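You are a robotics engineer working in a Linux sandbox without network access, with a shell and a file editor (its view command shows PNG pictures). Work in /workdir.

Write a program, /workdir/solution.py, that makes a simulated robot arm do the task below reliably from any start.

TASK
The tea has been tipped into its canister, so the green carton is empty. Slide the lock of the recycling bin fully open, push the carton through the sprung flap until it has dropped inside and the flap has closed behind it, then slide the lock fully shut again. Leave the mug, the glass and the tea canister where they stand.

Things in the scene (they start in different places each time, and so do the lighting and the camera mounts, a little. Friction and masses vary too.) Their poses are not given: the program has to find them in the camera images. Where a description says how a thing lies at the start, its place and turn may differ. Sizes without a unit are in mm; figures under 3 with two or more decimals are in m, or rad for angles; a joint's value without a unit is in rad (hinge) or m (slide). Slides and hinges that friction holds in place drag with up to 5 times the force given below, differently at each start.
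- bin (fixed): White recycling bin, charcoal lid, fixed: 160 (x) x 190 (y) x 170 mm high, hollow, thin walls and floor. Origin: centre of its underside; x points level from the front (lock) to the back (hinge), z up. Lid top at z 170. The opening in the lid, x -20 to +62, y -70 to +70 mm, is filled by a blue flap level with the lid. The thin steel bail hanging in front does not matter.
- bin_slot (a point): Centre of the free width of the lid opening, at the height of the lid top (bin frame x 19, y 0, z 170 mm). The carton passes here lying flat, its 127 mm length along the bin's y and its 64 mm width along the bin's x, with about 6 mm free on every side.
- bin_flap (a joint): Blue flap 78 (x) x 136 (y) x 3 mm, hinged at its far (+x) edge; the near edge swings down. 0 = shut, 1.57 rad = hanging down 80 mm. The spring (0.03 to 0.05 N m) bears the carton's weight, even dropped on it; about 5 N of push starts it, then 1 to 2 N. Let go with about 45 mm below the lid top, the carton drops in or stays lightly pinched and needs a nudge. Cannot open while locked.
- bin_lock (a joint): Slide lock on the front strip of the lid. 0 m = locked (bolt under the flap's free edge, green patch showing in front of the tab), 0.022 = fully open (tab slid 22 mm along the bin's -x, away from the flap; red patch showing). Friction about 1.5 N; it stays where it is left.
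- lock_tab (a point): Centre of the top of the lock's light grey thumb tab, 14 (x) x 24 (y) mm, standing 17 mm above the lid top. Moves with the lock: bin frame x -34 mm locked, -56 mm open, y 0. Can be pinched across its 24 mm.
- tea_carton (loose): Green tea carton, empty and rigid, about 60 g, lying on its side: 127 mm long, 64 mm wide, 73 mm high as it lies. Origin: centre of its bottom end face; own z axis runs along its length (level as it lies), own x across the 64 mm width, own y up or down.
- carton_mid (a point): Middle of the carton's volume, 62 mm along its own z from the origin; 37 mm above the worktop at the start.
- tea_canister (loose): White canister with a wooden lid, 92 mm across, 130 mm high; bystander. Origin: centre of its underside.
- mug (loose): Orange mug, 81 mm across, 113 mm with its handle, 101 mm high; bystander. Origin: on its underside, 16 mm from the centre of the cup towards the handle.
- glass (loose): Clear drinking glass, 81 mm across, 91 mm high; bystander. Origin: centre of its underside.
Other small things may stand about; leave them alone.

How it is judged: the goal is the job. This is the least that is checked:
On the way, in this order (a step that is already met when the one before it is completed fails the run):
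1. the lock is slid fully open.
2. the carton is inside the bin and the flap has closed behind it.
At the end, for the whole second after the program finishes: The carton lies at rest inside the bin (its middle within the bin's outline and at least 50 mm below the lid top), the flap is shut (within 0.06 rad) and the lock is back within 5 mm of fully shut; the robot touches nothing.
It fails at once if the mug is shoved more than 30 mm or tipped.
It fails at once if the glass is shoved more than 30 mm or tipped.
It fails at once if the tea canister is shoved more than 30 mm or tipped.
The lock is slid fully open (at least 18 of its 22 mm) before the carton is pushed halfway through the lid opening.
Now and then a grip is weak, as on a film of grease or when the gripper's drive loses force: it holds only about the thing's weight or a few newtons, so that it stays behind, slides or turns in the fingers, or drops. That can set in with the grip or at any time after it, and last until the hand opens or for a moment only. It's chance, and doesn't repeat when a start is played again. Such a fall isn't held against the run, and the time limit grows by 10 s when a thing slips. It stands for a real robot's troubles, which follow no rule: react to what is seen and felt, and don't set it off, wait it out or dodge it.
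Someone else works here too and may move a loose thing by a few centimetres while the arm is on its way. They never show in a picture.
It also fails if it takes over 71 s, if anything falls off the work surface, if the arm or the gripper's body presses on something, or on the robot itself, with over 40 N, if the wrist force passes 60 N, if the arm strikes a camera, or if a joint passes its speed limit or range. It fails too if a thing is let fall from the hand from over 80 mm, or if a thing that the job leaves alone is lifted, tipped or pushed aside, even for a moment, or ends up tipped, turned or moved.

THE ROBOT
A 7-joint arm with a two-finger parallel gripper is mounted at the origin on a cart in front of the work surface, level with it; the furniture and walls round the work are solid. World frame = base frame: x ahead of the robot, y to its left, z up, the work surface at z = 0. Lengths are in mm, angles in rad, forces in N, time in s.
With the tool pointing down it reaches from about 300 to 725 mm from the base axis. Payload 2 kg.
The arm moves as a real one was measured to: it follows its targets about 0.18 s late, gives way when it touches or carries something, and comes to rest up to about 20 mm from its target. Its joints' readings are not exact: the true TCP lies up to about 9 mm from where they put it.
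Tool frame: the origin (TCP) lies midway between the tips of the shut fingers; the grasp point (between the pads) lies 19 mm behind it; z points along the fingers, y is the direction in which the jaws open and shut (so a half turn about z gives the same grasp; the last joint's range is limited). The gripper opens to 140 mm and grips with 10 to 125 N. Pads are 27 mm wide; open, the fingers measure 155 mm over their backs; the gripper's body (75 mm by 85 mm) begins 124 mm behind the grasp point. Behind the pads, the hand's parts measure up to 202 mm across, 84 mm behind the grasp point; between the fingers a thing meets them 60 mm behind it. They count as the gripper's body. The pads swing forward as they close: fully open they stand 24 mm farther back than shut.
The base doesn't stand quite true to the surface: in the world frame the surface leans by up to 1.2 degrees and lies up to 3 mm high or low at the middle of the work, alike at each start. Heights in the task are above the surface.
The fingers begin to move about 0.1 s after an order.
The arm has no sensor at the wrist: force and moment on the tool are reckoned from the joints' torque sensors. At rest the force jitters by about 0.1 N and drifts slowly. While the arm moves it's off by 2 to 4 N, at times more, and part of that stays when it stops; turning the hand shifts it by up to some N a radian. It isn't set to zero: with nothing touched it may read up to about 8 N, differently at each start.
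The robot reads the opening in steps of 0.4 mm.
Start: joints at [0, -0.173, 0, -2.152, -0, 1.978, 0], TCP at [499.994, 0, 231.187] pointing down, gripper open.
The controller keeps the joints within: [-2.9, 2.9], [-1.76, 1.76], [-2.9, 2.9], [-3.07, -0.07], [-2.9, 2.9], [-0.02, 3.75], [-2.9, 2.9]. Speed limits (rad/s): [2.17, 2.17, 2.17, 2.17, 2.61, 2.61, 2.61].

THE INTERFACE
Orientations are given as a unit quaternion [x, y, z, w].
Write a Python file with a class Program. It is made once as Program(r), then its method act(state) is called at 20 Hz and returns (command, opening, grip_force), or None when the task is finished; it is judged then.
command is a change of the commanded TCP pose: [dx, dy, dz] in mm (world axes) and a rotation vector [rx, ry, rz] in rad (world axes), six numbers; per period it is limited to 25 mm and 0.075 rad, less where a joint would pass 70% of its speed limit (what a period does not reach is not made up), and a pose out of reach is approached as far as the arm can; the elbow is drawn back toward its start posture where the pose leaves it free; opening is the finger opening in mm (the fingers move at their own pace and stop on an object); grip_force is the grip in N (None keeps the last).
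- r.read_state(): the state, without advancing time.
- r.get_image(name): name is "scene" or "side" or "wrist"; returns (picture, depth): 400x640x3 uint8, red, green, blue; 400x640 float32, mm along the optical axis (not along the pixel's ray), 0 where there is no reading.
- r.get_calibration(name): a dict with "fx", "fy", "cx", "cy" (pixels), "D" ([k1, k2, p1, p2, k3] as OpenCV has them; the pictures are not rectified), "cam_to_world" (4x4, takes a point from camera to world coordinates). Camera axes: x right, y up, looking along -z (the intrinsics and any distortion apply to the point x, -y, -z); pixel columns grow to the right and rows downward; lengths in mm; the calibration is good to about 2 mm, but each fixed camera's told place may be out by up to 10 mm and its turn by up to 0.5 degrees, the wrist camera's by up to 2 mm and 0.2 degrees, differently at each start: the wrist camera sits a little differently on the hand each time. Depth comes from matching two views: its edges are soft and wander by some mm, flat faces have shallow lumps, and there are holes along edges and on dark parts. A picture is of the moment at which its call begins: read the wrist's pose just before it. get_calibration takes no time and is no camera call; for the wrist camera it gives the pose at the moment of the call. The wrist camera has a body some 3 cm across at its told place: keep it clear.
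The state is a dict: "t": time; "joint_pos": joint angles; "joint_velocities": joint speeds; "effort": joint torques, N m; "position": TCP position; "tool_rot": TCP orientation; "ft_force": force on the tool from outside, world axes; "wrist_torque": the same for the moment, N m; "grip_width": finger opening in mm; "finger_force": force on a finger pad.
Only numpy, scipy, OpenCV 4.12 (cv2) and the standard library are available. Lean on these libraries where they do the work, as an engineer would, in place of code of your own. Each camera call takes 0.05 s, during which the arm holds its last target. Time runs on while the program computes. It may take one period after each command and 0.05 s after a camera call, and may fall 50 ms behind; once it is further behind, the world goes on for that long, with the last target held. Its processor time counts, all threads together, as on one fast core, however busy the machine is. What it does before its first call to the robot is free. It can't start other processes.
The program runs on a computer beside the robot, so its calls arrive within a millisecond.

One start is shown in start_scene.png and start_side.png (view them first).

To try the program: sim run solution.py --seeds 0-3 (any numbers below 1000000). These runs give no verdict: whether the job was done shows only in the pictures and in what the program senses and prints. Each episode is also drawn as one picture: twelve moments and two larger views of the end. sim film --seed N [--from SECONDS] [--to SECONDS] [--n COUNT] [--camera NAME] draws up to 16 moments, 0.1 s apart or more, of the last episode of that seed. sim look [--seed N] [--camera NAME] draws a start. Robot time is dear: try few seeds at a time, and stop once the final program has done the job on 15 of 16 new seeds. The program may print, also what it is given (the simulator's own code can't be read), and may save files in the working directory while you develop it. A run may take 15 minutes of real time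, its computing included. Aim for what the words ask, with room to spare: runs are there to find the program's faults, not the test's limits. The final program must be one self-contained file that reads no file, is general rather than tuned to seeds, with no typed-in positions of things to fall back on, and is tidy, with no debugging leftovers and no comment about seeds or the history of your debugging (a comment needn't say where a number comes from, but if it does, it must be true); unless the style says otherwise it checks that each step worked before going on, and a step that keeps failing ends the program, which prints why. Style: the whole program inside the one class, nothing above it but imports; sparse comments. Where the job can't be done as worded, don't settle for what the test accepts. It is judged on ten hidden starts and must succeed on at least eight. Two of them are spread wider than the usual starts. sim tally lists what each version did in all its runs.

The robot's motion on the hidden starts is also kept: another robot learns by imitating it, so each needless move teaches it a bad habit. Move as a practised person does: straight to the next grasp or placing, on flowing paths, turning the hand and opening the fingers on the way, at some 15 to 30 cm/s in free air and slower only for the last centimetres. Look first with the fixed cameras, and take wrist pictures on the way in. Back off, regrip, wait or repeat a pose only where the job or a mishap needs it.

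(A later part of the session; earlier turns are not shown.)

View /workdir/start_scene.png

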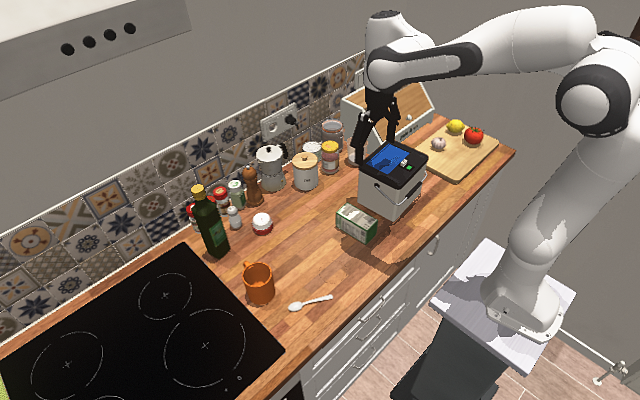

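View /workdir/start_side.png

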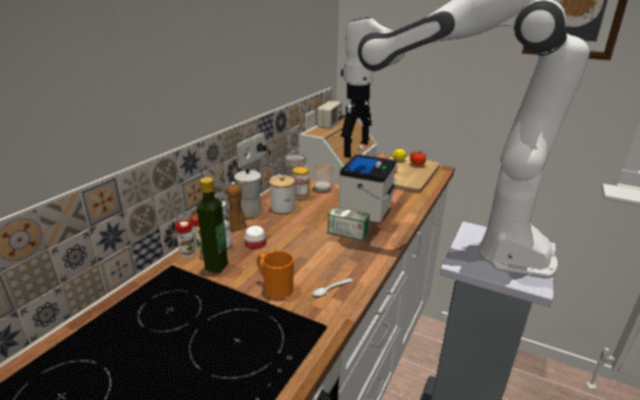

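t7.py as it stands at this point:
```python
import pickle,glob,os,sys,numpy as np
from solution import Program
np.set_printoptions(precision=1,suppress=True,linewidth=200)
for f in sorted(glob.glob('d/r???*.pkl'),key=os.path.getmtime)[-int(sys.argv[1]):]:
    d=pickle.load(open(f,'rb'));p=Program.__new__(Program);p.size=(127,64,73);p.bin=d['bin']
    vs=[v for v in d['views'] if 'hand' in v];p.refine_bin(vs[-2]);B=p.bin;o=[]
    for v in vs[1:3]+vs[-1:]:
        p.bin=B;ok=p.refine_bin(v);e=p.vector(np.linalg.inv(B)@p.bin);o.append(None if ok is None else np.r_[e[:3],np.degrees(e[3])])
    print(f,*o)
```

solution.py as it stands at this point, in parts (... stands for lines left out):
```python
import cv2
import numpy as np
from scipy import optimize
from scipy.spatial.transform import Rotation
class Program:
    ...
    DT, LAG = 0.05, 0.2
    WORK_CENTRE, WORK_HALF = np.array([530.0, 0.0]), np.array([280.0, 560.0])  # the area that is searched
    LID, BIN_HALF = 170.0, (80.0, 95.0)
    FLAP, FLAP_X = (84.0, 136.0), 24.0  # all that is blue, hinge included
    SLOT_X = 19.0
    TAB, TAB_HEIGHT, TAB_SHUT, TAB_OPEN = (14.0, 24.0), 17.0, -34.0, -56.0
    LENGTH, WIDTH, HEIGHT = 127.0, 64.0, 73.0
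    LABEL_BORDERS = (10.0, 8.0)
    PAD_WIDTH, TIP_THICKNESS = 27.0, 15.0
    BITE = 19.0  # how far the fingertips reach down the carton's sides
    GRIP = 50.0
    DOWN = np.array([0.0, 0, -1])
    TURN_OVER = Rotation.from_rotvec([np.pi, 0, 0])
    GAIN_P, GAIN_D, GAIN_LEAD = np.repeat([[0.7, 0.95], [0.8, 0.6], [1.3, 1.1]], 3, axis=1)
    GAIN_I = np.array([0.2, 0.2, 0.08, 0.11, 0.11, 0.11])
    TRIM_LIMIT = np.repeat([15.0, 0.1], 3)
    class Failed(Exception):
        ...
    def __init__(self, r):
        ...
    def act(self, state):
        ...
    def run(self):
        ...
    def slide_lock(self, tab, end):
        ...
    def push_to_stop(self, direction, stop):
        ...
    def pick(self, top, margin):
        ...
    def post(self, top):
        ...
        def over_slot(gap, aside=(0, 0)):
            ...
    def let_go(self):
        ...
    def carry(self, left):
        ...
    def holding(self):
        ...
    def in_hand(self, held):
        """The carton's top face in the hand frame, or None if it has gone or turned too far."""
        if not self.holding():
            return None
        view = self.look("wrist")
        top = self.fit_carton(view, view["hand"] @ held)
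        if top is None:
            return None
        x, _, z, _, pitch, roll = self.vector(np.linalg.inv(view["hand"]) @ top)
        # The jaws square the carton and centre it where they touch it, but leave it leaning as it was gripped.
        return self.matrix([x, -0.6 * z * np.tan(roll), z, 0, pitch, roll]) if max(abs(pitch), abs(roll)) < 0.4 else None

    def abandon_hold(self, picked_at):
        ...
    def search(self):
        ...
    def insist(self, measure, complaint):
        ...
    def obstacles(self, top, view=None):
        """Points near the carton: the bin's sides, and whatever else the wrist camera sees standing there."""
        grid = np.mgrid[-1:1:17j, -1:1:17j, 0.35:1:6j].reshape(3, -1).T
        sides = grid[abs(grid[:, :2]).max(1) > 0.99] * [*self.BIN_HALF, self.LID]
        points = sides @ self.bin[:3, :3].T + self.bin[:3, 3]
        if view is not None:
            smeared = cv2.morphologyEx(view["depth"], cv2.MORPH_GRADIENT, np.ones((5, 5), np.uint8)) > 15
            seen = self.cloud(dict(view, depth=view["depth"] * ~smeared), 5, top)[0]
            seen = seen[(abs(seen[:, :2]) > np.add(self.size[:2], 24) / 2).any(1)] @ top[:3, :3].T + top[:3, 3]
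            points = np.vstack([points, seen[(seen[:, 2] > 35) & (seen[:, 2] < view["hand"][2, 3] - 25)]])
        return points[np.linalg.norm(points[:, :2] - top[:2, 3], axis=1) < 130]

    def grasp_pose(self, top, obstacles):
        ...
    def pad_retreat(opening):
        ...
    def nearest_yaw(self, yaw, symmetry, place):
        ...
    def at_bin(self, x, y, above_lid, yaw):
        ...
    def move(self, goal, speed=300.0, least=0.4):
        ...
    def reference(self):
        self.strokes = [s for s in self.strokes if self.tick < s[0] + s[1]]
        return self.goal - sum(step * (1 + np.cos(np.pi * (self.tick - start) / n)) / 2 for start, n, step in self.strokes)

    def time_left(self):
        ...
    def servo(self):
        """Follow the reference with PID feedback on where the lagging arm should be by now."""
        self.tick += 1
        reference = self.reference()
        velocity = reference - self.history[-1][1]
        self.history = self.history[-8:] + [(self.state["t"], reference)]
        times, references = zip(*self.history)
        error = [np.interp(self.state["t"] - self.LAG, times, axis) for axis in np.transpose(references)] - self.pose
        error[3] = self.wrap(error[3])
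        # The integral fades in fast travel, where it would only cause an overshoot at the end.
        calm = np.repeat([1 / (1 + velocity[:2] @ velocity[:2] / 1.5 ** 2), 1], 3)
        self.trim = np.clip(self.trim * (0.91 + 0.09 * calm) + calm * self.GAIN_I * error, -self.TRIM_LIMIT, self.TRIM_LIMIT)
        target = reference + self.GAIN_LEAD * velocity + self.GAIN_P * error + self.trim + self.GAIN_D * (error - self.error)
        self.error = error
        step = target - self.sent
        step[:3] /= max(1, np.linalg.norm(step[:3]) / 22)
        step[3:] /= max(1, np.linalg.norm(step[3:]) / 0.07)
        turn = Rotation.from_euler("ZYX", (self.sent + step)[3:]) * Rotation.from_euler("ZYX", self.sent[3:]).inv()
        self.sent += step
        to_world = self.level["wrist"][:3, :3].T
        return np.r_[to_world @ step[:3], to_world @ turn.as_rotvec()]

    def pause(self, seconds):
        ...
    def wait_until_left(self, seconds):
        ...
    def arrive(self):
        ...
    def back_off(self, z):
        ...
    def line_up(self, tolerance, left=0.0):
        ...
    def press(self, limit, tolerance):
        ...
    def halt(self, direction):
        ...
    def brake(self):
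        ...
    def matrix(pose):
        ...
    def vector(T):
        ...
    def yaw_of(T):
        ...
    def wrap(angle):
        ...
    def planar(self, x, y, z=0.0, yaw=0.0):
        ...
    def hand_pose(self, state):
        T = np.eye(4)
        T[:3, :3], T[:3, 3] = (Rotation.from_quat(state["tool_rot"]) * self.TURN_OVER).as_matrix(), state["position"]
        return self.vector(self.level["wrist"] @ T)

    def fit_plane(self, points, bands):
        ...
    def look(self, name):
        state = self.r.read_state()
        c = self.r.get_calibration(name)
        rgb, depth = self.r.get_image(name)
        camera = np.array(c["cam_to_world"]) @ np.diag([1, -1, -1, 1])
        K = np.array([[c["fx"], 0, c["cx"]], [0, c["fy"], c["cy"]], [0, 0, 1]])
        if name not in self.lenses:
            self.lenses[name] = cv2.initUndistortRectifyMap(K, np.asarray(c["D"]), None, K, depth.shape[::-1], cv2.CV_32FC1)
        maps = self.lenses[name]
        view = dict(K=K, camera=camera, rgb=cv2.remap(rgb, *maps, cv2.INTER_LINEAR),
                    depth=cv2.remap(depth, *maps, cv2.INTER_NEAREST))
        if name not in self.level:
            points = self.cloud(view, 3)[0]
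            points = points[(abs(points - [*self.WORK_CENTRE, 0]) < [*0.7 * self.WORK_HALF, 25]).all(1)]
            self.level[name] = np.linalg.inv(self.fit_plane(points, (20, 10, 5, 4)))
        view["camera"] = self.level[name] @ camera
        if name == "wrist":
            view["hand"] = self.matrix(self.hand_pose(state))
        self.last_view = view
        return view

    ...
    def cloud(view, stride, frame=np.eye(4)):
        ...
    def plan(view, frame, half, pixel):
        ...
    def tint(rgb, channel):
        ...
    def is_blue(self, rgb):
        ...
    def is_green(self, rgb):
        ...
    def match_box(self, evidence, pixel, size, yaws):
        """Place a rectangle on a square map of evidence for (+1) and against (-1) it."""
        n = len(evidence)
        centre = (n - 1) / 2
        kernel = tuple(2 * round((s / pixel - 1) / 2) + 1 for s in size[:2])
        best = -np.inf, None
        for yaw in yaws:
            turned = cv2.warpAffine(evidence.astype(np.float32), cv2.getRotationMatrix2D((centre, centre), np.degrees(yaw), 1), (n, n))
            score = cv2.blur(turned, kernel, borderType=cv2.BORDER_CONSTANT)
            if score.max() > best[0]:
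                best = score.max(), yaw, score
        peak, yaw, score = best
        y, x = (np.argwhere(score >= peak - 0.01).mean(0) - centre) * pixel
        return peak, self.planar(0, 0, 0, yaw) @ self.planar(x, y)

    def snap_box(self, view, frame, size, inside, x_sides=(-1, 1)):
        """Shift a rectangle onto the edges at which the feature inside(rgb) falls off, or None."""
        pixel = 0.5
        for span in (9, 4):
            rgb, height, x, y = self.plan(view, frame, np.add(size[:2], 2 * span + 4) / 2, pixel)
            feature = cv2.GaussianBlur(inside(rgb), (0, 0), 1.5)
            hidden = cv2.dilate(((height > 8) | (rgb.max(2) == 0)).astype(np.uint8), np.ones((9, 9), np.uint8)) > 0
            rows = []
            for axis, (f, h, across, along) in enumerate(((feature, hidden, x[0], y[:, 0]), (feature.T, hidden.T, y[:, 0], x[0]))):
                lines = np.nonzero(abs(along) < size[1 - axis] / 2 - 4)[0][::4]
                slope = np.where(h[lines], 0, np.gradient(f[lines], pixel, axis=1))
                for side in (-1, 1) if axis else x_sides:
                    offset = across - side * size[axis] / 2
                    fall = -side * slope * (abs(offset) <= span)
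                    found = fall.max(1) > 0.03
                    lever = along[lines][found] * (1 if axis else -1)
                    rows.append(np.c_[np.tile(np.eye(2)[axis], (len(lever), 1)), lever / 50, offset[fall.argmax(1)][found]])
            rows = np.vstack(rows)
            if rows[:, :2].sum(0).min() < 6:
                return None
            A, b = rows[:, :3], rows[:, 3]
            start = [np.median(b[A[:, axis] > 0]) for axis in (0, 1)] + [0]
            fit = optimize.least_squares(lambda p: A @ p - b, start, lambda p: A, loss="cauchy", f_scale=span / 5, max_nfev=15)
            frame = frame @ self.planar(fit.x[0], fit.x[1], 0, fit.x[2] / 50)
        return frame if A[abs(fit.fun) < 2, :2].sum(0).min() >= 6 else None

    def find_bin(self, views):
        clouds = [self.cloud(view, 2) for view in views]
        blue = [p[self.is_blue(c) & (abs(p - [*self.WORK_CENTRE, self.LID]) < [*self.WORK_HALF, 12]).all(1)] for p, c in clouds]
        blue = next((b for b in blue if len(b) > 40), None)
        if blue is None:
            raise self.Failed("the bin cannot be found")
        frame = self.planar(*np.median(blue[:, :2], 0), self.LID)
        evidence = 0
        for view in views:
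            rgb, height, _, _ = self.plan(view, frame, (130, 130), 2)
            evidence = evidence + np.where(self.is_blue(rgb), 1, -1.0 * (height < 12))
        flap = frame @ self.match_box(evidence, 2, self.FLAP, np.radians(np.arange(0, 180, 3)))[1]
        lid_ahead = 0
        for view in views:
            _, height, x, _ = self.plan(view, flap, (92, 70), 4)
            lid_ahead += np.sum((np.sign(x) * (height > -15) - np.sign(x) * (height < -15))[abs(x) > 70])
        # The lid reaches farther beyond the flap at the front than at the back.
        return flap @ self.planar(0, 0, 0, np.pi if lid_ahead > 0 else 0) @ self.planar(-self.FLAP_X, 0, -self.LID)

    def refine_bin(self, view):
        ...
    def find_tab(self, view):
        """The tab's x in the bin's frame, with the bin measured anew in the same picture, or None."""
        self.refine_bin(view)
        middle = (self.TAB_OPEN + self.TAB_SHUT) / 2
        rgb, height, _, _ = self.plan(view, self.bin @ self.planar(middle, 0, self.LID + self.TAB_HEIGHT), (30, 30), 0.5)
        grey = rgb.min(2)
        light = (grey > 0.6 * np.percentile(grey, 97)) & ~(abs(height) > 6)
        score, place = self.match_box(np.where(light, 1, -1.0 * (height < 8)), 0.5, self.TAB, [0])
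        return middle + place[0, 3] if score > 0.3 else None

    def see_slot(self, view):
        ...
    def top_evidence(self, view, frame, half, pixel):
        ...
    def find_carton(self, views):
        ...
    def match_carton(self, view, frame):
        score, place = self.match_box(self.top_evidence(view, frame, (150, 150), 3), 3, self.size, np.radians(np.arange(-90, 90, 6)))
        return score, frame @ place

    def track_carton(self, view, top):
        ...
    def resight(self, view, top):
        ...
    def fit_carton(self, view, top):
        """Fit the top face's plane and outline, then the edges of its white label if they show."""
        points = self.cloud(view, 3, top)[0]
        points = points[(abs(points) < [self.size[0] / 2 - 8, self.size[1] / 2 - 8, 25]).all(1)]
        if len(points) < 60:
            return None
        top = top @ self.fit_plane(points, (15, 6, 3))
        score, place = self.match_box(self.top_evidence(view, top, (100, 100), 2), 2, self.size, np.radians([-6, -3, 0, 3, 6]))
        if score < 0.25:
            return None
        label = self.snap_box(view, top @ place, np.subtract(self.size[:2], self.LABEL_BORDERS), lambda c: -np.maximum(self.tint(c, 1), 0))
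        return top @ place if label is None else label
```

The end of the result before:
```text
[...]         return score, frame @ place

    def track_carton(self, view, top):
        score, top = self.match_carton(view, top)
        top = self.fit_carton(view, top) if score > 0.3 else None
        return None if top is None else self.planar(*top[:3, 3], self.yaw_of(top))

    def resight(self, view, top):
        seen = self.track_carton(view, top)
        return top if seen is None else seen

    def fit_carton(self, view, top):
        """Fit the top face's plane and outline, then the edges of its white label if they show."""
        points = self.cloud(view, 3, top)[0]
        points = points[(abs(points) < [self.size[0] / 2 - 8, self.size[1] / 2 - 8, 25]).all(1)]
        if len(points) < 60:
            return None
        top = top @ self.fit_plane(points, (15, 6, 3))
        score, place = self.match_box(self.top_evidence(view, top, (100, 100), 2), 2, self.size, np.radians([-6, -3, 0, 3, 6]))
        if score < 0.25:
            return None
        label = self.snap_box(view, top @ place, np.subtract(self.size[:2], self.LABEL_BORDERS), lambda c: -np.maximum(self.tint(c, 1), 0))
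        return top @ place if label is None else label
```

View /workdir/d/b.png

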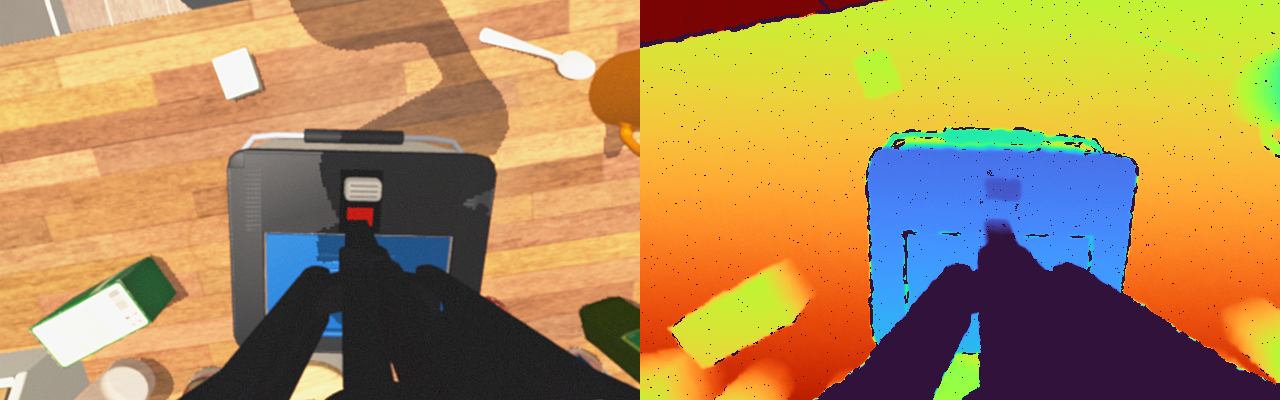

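```bash
cd /workdir; python3 - <<'E'
s=open('solution.py').read()
def rp(a,b):
    global s
    assert s.count(a)==1,a
    s=s.replace(a,b)
rp("""            smeared = cv2.morphologyEx(view["depth"], cv2.MORPH_GRADIENT, np.ones((5, 5), np.uint8)) > 15
            seen = self.cloud(dict(view, depth=view["depth"] * ~smeared), 5, top)[0]
""","""            depth = view["depth"]
            nearest = cv2.erode(np.where(depth > 0, depth, depth.max()), np.ones((9, 9), np.uint8))
            without_smear = np.where(depth - nearest < 15, depth, 0)
            seen = self.cloud(dict(view, depth=without_smear), 4, top)[0]
""")
rp("""        return self.matrix([x, -0.6 * z * np.tan(roll), z, 0, pitch, roll]) if max(abs(pitch), abs(roll)) < 0.4 else None
""","""        return self.matrix([x, -0.6 * z * np.tan(roll), z, 0, pitch, roll])
""")
rp("""        # The jaws square""","""        if max(abs(pitch), abs(roll)) > 0.4:
            return None
        # The jaws square""")
rp("""        return self.goal - sum(step * (1 + np.cos(np.pi * (self.tick - start) / n)) / 2 for start, n, step in self.strokes)""",
"""        remaining = [step * (1 + np.cos(np.pi * (self.tick - start) / n)) / 2 for start, n, step in self.strokes]
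        return self.goal - sum(remaining)""")
rp("""        self.trim = np.clip(self.trim * (0.91 + 0.09 * calm) + calm * self.GAIN_I * error, -self.TRIM_LIMIT, self.TRIM_LIMIT)
        target = reference + self.GAIN_LEAD * velocity + self.GAIN_P * error + self.trim + self.GAIN_D * (error - self.error)
        self.error = error
        step = target - self.sent
""","""        trim = self.trim * (0.91 + 0.09 * calm) + calm * self.GAIN_I * error
        self.trim = np.clip(trim, -self.TRIM_LIMIT, self.TRIM_LIMIT)
        feedback = self.GAIN_P * error + self.trim + self.GAIN_D * (error - self.error)
        self.error = error
        step = reference + self.GAIN_LEAD * velocity + feedback - self.sent
""")
rp("""        T[:3, :3], T[:3, 3] = (Rotation.from_quat(state["tool_rot"]) * self.TURN_OVER).as_matrix(), state["position"]
""","""        T[:3, :3] = (Rotation.from_quat(state["tool_rot"]) * self.TURN_OVER).as_matrix()
        T[:3, 3] = state["position"]
""")
rp("""            self.lenses[name] = cv2.initUndistortRectifyMap(K, np.asarray(c["D"]), None, K, depth.shape[::-1], cv2.CV_32FC1)""",
"""            shape = depth.shape[::-1]
            self.lenses[name] = cv2.initUndistortRectifyMap(K, np.asarray(c["D"]), None, K, shape, cv2.CV_32FC1)""")
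rp("""            turned = cv2.warpAffine(evidence.astype(np.float32), cv2.getRotationMatrix2D((centre, centre), np.degrees(yaw), 1), (n, n))
""","""            turn = cv2.getRotationMatrix2D((centre, centre), np.degrees(yaw), 1)
            turned = cv2.warpAffine(evidence.astype(np.float32), turn, (n, n))
""")
rp("""            for axis, (f, h, across, along) in enumerate(((feature, hidden, x[0], y[:, 0]), (feature.T, hidden.T, y[:, 0], x[0]))):
""","""            scans = (feature, hidden, x[0], y[:, 0]), (feature.T, hidden.T, y[:, 0], x[0])
            for axis, (f, h, across, along) in enumerate(scans):
""")
rp("""                    rows.append(np.c_[np.tile(np.eye(2)[axis], (len(lever), 1)), lever / 50, offset[fall.argmax(1)][found]])
""","""                    shift = np.tile(np.eye(2)[axis], (len(lever), 1))
                    rows.append(np.c_[shift, lever / 50, offset[fall.argmax(1)][found]])
""")
rp("""start, lambda p: A, loss="cauchy", f_scale=span / 5, max_nfev=15)""","""start, lambda p: A,
                                         loss="cauchy", f_scale=span / 5, max_nfev=15)""")
rp("""        clouds = [self.cloud(view, 2) for view in views]
        blue = [p[self.is_blue(c) & (abs(p - [*self.WORK_CENTRE, self.LID]) < [*self.WORK_HALF, 12]).all(1)] for p, c in clouds]
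        blue = next((b for b in blue if len(b) > 40), None)
        if blue is None:
            raise""","""        for view in views:
            points, colours = self.cloud(view, 2)
            at_lid_height = (abs(points - [*self.WORK_CENTRE, self.LID]) < [*self.WORK_HALF, 12]).all(1)
            blue = points[at_lid_height & self.is_blue(colours)]
            if len(blue) > 40:
                break
        else:
            raise""")
rp("""        return flap @ self.planar(0, 0, 0, np.pi if lid_ahead > 0 else 0) @ self.planar(-self.FLAP_X, 0, -self.LID)""",
"""        return flap @ self.planar(0, 0, 0, np.pi * (lid_ahead > 0)) @ self.planar(-self.FLAP_X, 0, -self.LID)""")
rp("""        rgb, height, _, _ = self.plan(view, self.bin @ self.planar(middle, 0, self.LID + self.TAB_HEIGHT), (30, 30), 0.5)
""","""        travel = self.bin @ self.planar(middle, 0, self.LID + self.TAB_HEIGHT)
        rgb, height, _, _ = self.plan(view, travel, (30, 30), 0.5)
""")
rp("""        score, place = self.match_box(self.top_evidence(view, frame, (150, 150), 3), 3, self.size, np.radians(np.arange(-90, 90, 6)))
""","""        evidence = self.top_evidence(view, frame, (150, 150), 3)
        score, place = self.match_box(evidence, 3, self.size, np.radians(np.arange(-90, 90, 6)))
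""")
rp("""        score, place = self.match_box(self.top_evidence(view, top, (100, 100), 2), 2, self.size, np.radians([-6, -3, 0, 3, 6]))
""","""        evidence = self.top_evidence(view, top, (100, 100), 2)
        score, place = self.match_box(evidence, 2, self.size, np.radians([-6, -3, 0, 3, 6]))
""")
rp("""self.LABEL_BORDERS), lambda c: -np""","""self.LABEL_BORDERS),
                              lambda c: -np""")
open('solution.py','w').write(s)
E
awk 'length>122{print FILENAME": "FNR": "length}' solution.py
cat > t11.py <<'E'
import pickle,glob,numpy as np
from solution import Program
np.set_printoptions(precision=1,suppress=True,linewidth=200)
for f in sorted(glob.glob('d/r???*.pkl')):
    d=pickle.load(open(f,'rb'));p=Program.__new__(Program);p.size=(127,64,73);p.bin=d['bin'];p.opening=89;o=[]
    for v in d['views'][4:7]:
        if 'hand' not in v or not 100<v['hand'][2,3]<195: continue
        p.goal=p.vector(v['hand']);top=p.track_carton(v,p.planar(*v['hand'][:2,3],73))
        if top is None or v['t']>6.5: continue
        ob=p.obstacles(top,v);g=p.grasp_pose(top,ob);g0=p.grasp_pose(top,p.obstacles(top))
        o.append((len(ob)-len(p.obstacles(top)),round(float(np.linalg.norm(g[:2]-g0[:2]))),float(g[5]),float(g0[5])))
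    print(f,o)
E
python3 t11.py
```

```text
d/r10731.pkl [(0, 0, 0.0, 0.0), (0, 0, 0.0, 0.0)]
d/r25242.pkl [(0, 0, 0.0, 0.0), (0, 0, 0.0, 0.0)]
d/r25280.pkl [(16, 0, 0.0, 0.0), (3, 0, 0.0, 0.0)]
d/r2848.pkl [(0, 0, 0.0, 0.0), (0, 0, 0.0, 0.0)]
d/r29972.pkl [(313, 0, 0.0, 0.0), (305, 0, 0.0, 0.0)]
d/r31006.pkl [(0, 0, 0.0, 0.0), (0, 0, 0.0, 0.0)]
d/r32063.pkl [(0, 0, 0.0, 0.0), (0, 0, 0.0, 0.0)]
d/r33438.pkl [(69, 0, 0.0, 0.0), (41, 0, 0.0, 0.0)]
d/r37596.pkl [(0, 0, 0.0, 0.0), (0, 0, 0.0, 0.0)]
d/r43984.pkl [(0, 0, 0.0, 0.0), (0, 0, 0.0, 0.0)]
d/r45096.pkl [(97, 0, 0.0, 0.0), (147, 0, 0.0, 0.0)]
d/r51242.pkl [(45, 2, -0.1, 0.0), (26, 0, 0.0, 0.0)]
d/r51439.pkl [(9, 0, 0.0, 0.0), (0, 0, 0.0, 0.0)]
d/r64243.pkl [(204, 0, 0.0, 0.0), (211, 0, 0.0, 0.0)]
d/r68664.pkl [(0, 0, 0.0, 0.0), (0, 0, 0.0, 0.0)]
d/r85240.pkl [(524, 0, 0.3, 0.3), (364, 0, 0.3, 0.3)]
```

```bash
cd /workdir; sim run solution.py --seeds 5000-5007; sim run solution.py --seeds 5008-5015
```

```text
seed 5000: ran (15.03 s, 0.13 s of it while the program computed)
  peaks (forces smoothed over 0.04 s; joint_speed as a share of its limit): {'wrist_N': 13.93, 'joint_speed': 0.35}; upsets: ['tea_carton was moved 32 mm at 0.7 s']
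seed 5001: ran (14.5 s, 0.1 s of it while the program computed)
  peaks (forces smoothed over 0.04 s; joint_speed as a share of its limit): {'wrist_N': 18.4, 'joint_speed': 0.37}
seed 5002: ran (16.94 s, 0.09 s of it while the program computed)
  peaks (forces smoothed over 0.04 s; joint_speed as a share of its limit): {'wrist_N': 8.83, 'joint_speed': 0.51}; upsets: ['tea_carton was moved 31 mm at 0.7 s']
seed 5003: ran (14.99 s, 0.09 s of it while the program computed)
  peaks (forces smoothed over 0.04 s; joint_speed as a share of its limit): {'wrist_N': 12.15, 'joint_speed': 0.35}; upsets: ['tea_carton was moved 25 mm at 4.5 s']
seed 5004: ran (15.3 s, 0.05 s of it while the program computed)
  peaks (forces smoothed over 0.04 s; joint_speed as a share of its limit): {'wrist_N': 13.2, 'joint_speed': 0.36}
seed 5005: ran (16.09 s, 0.09 s of it while the program computed)
  peaks (forces smoothed over 0.04 s; joint_speed as a share of its limit): {'wrist_N': 15.96, 'joint_speed': 0.54}
seed 5006: ran (17.09 s, 0.24 s of it while the program computed)
  peaks (forces smoothed over 0.04 s; joint_speed as a share of its limit): {'wrist_N': 11.85, 'joint_speed': 0.35}
seed 5007: ran (14.47 s, 0.17 s of it while the program computed)
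  peaks (forces smoothed over 0.04 s; joint_speed as a share of its limit): {'wrist_N': 13.06, 'joint_speed': 0.54}
seed 5000 drawn, picture: /workdir/pics/film_65_5000.png
seed 5001 drawn, picture: /workdir/pics/film_65_5001.png
seed 5002 drawn, picture: /workdir/pics/film_65_5002.png
seed 5003 drawn, picture: /workdir/pics/film_65_5003.png
seed 5004 drawn, picture: /workdir/pics/film_65_5004.png
seed 5005 drawn, picture: /workdir/pics/film_65_5005.png
seed 5006 drawn, picture: /workdir/pics/film_65_5006.png
seed 5007 drawn, picture: /workdir/pics/film_65_5007.png
8 run
seed 5008: ran (14.98 s, 0.33 s of it while the program computed)
  peaks (forces smoothed over 0.04 s; joint_speed as a share of its limit): {'wrist_N': 15.82, 'joint_speed': 0.42}
seed 5009: ran (14.87 s, 0.37 s of it while the program computed)
  peaks (forces smoothed over 0.04 s; joint_speed as a share of its limit): {'wrist_N': 18.66, 'joint_speed': 0.52}; upsets: ['tea_carton was moved 29 mm at 4.2 s']
seed 5010: ran (15.3 s, 0.55 s of it while the program computed)
  peaks (forces smoothed over 0.04 s; joint_speed as a share of its limit): {'wrist_N': 9.9, 'joint_speed': 0.44}; upsets: ['tea_carton was moved 34 mm at 1.1 s']
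seed 5011: ran (16.09 s, 0.44 s of it while the program computed)
  peaks (forces smoothed over 0.04 s; joint_speed as a share of its limit): {'wrist_N': 15.33, 'joint_speed': 0.54}
seed 5012: ran (15.6 s)
  peaks (forces smoothed over 0.04 s; joint_speed as a share of its limit): {'wrist_N': 10.34, 'joint_speed': 0.32}
seed 5013: ran (14.9 s)
  peaks (forces smoothed over 0.04 s; joint_speed as a share of its limit): {'wrist_N': 9.92, 'joint_speed': 0.38}; upsets: ['tea_carton was moved 25 mm at 4.3 s']
seed 5014: ran (15.6 s)
  peaks (forces smoothed over 0.04 s; joint_speed as a share of its limit): {'wrist_N': 14.63, 'joint_speed': 0.52}
seed 5015: ran (15.54 s, 0.09 s of it while the program computed)
  peaks (forces smoothed over 0.04 s; joint_speed as a share of its limit): {'wrist_N': 9.27, 'joint_speed': 0.52}; upsets: ['tea_carton was moved 31 mm at 4.8 s']
seed 5008 drawn, picture: /workdir/pics/film_73_5008.png
seed 5009 drawn, picture: /workdir/pics/film_73_5009.png
seed 5010 drawn, picture: /workdir/pics/film_73_5010.png
seed 5011 drawn, picture: /workdir/pics/film_73_5011.png
seed 5012 drawn, picture: /workdir/pics/film_73_5012.png
seed 5013 drawn, picture: /workdir/pics/film_73_5013.png
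seed 5014 drawn, picture: /workdir/pics/film_73_5014.png
seed 5015 drawn, picture: /workdir/pics/film_73_5015.png
8 run
```

```bash
cd /workdir; python3 - <<'E'
import cv2,glob,numpy as np
F=sorted(glob.glob('pics/film_*_50??.png'),key=lambda f:f[-8:])
for n,fs in (('a',F[:8]),('b',F[8:])):
    t=[]
    for f in fs:
        im=cv2.imread(f); e=im[675:]
        r=np.hstack([cv2.resize(im[0:225,0:300][50:200,50:270],(396,270)),cv2.resize(im[450:675,900:][50:200,50:270],(396,270)),e[40:310,180:460]]).copy()
        cv2.putText(r,f[-8:-4],(4,20),0,.7,(0,255,255),2);t.append(r)
    cv2.imwrite(f'd/{n}.png',np.hstack([np.vstack(t[:4]),np.vstack(t[4:])]))
E
sim tally; sim film --seed 5006 --n 16 --from 8 --to 15.5 --camera wrist
```

View /workdir/d/a.png

View /workdir/d/b.png

```text
versions 1-6: 34 runs
version 7, dev.py: 8 runs, on seeds 4-11; peak wrist force 18 N, highest fall 52 mm, largest shift of a thing to be left alone 0 mm
version 8, dev.py: 1 runs, on seeds 4; peak wrist force 10 N, highest fall 31 mm, largest shift of a thing to be left alone 0 mm
version 9, dev.py: 1 runs, on seeds 5; peak wrist force 9 N, highest fall 152 mm, largest shift of a thing to be left alone 0 mm
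version 10, dev.py: 2 runs, on seeds 6-7; peak wrist force 18 N, highest fall 57 mm, largest shift of a thing to be left alone 0 mm
version 11, dev.py: 1 runs, on seeds 8; peak wrist force 9 N, highest fall 39 mm, largest shift of a thing to be left alone 0 mm
version 12, dev.py: 1 runs, on seeds 9; peak wrist force 14 N, highest fall 37 mm, largest shift of a thing to be left alone 0 mm
version 13, dev.py: 1 runs, on seeds 10; peak wrist force 9 N, highest fall 38 mm, largest shift of a thing to be left alone 0 mm
version 14, dev.py: 1 runs, on seeds 9; peak wrist force 14 N, highest fall 39 mm, largest shift of a thing to be left alone 0 mm
version 15, dev.py: 1 runs, on seeds 10; peak wrist force 8 N, highest fall 28 mm, largest shift of a thing to be left alone 0 mm
version 16, dev.py: 4 runs, on seeds 11-14; peak wrist force 16 N, highest fall 108 mm, largest shift of a thing to be left alone 0 mm
version 17, dev.py: 2 runs, on seeds 21-22; peak wrist force 15 N, highest fall 48 mm, largest shift of a thing to be left alone 0 mm
version 18, solution.py as it stands: 16 runs, on seeds 5000-5015; peak wrist force 19 N, highest fall 47 mm, largest shift of a thing to be left alone 0 mm
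picture: /workdir/pics/part_4_5006.png
```

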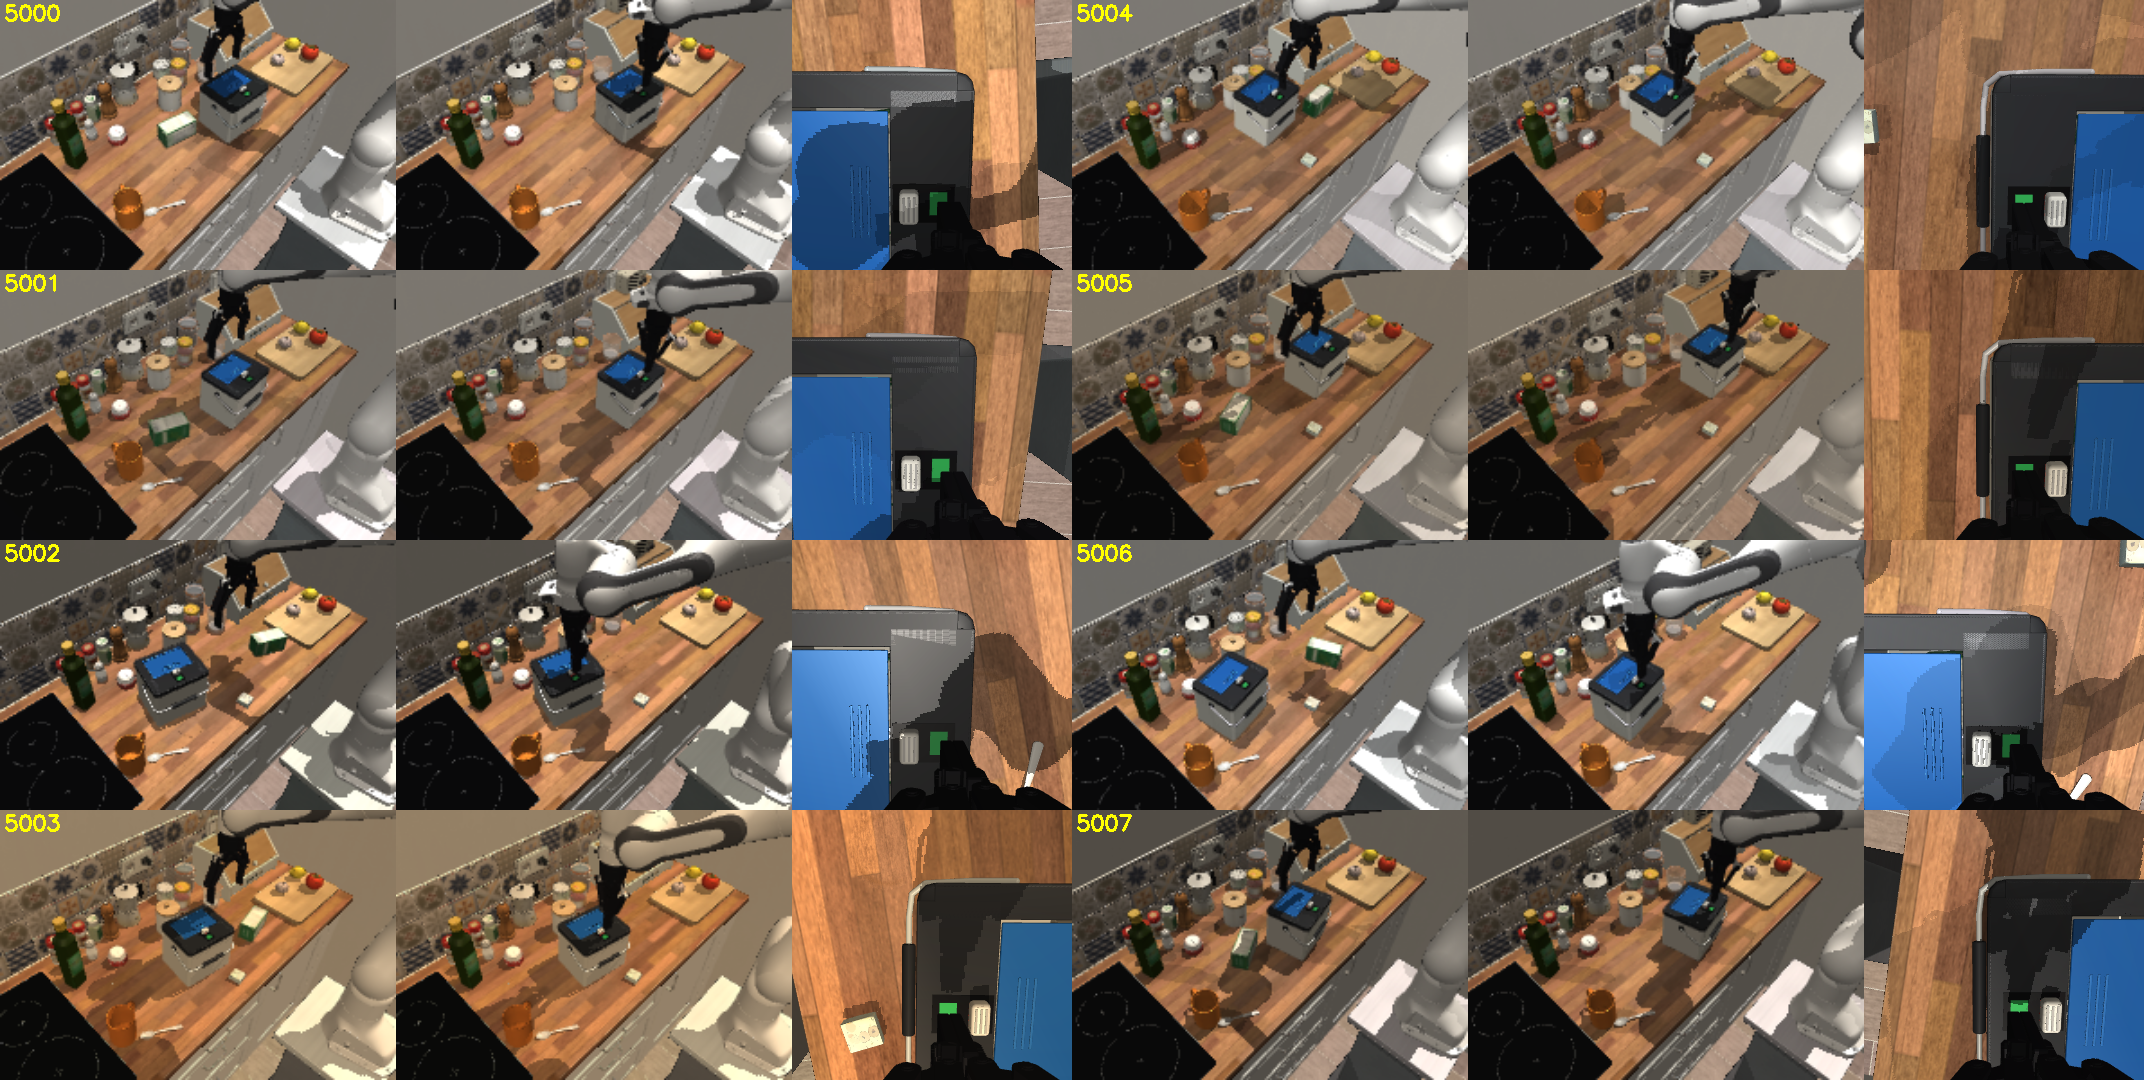

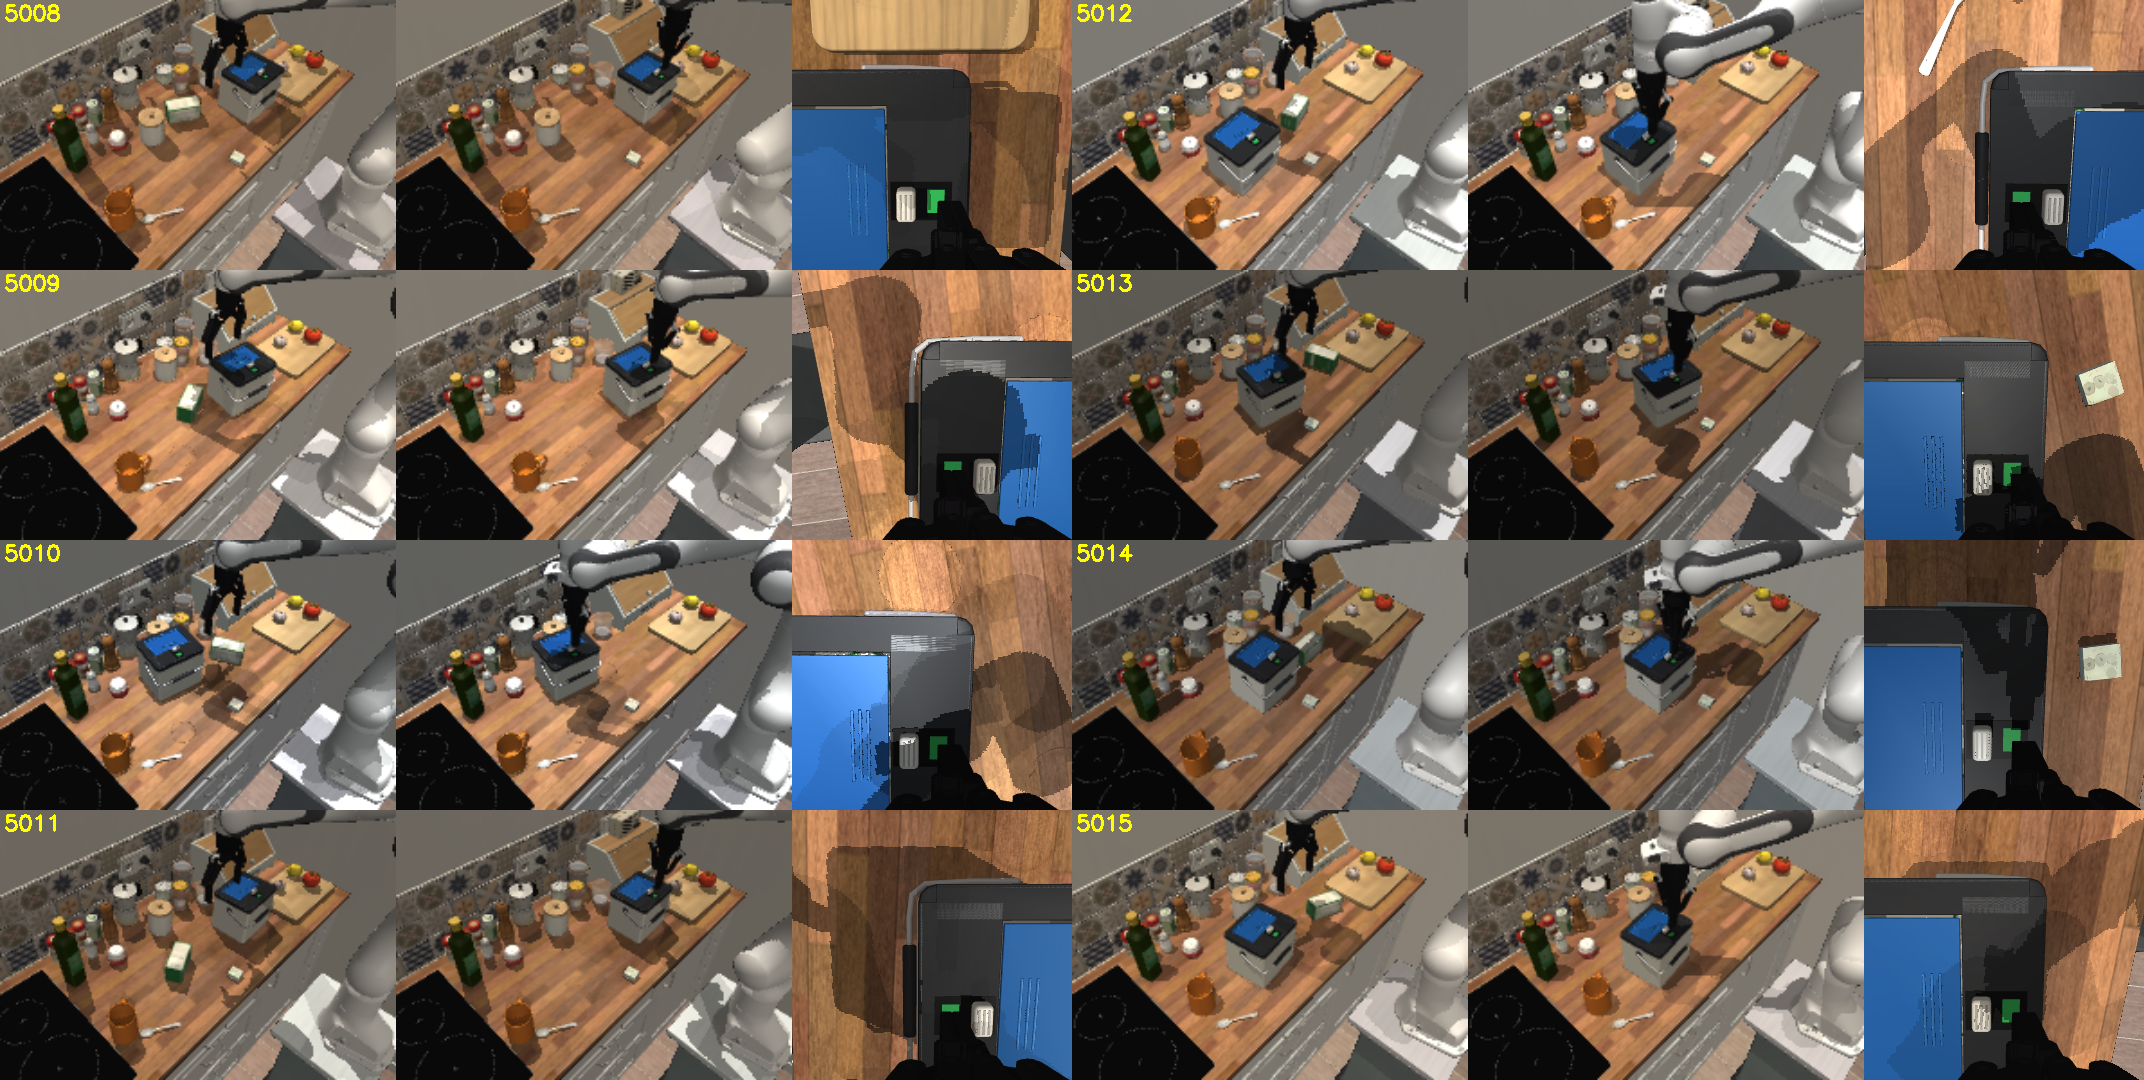

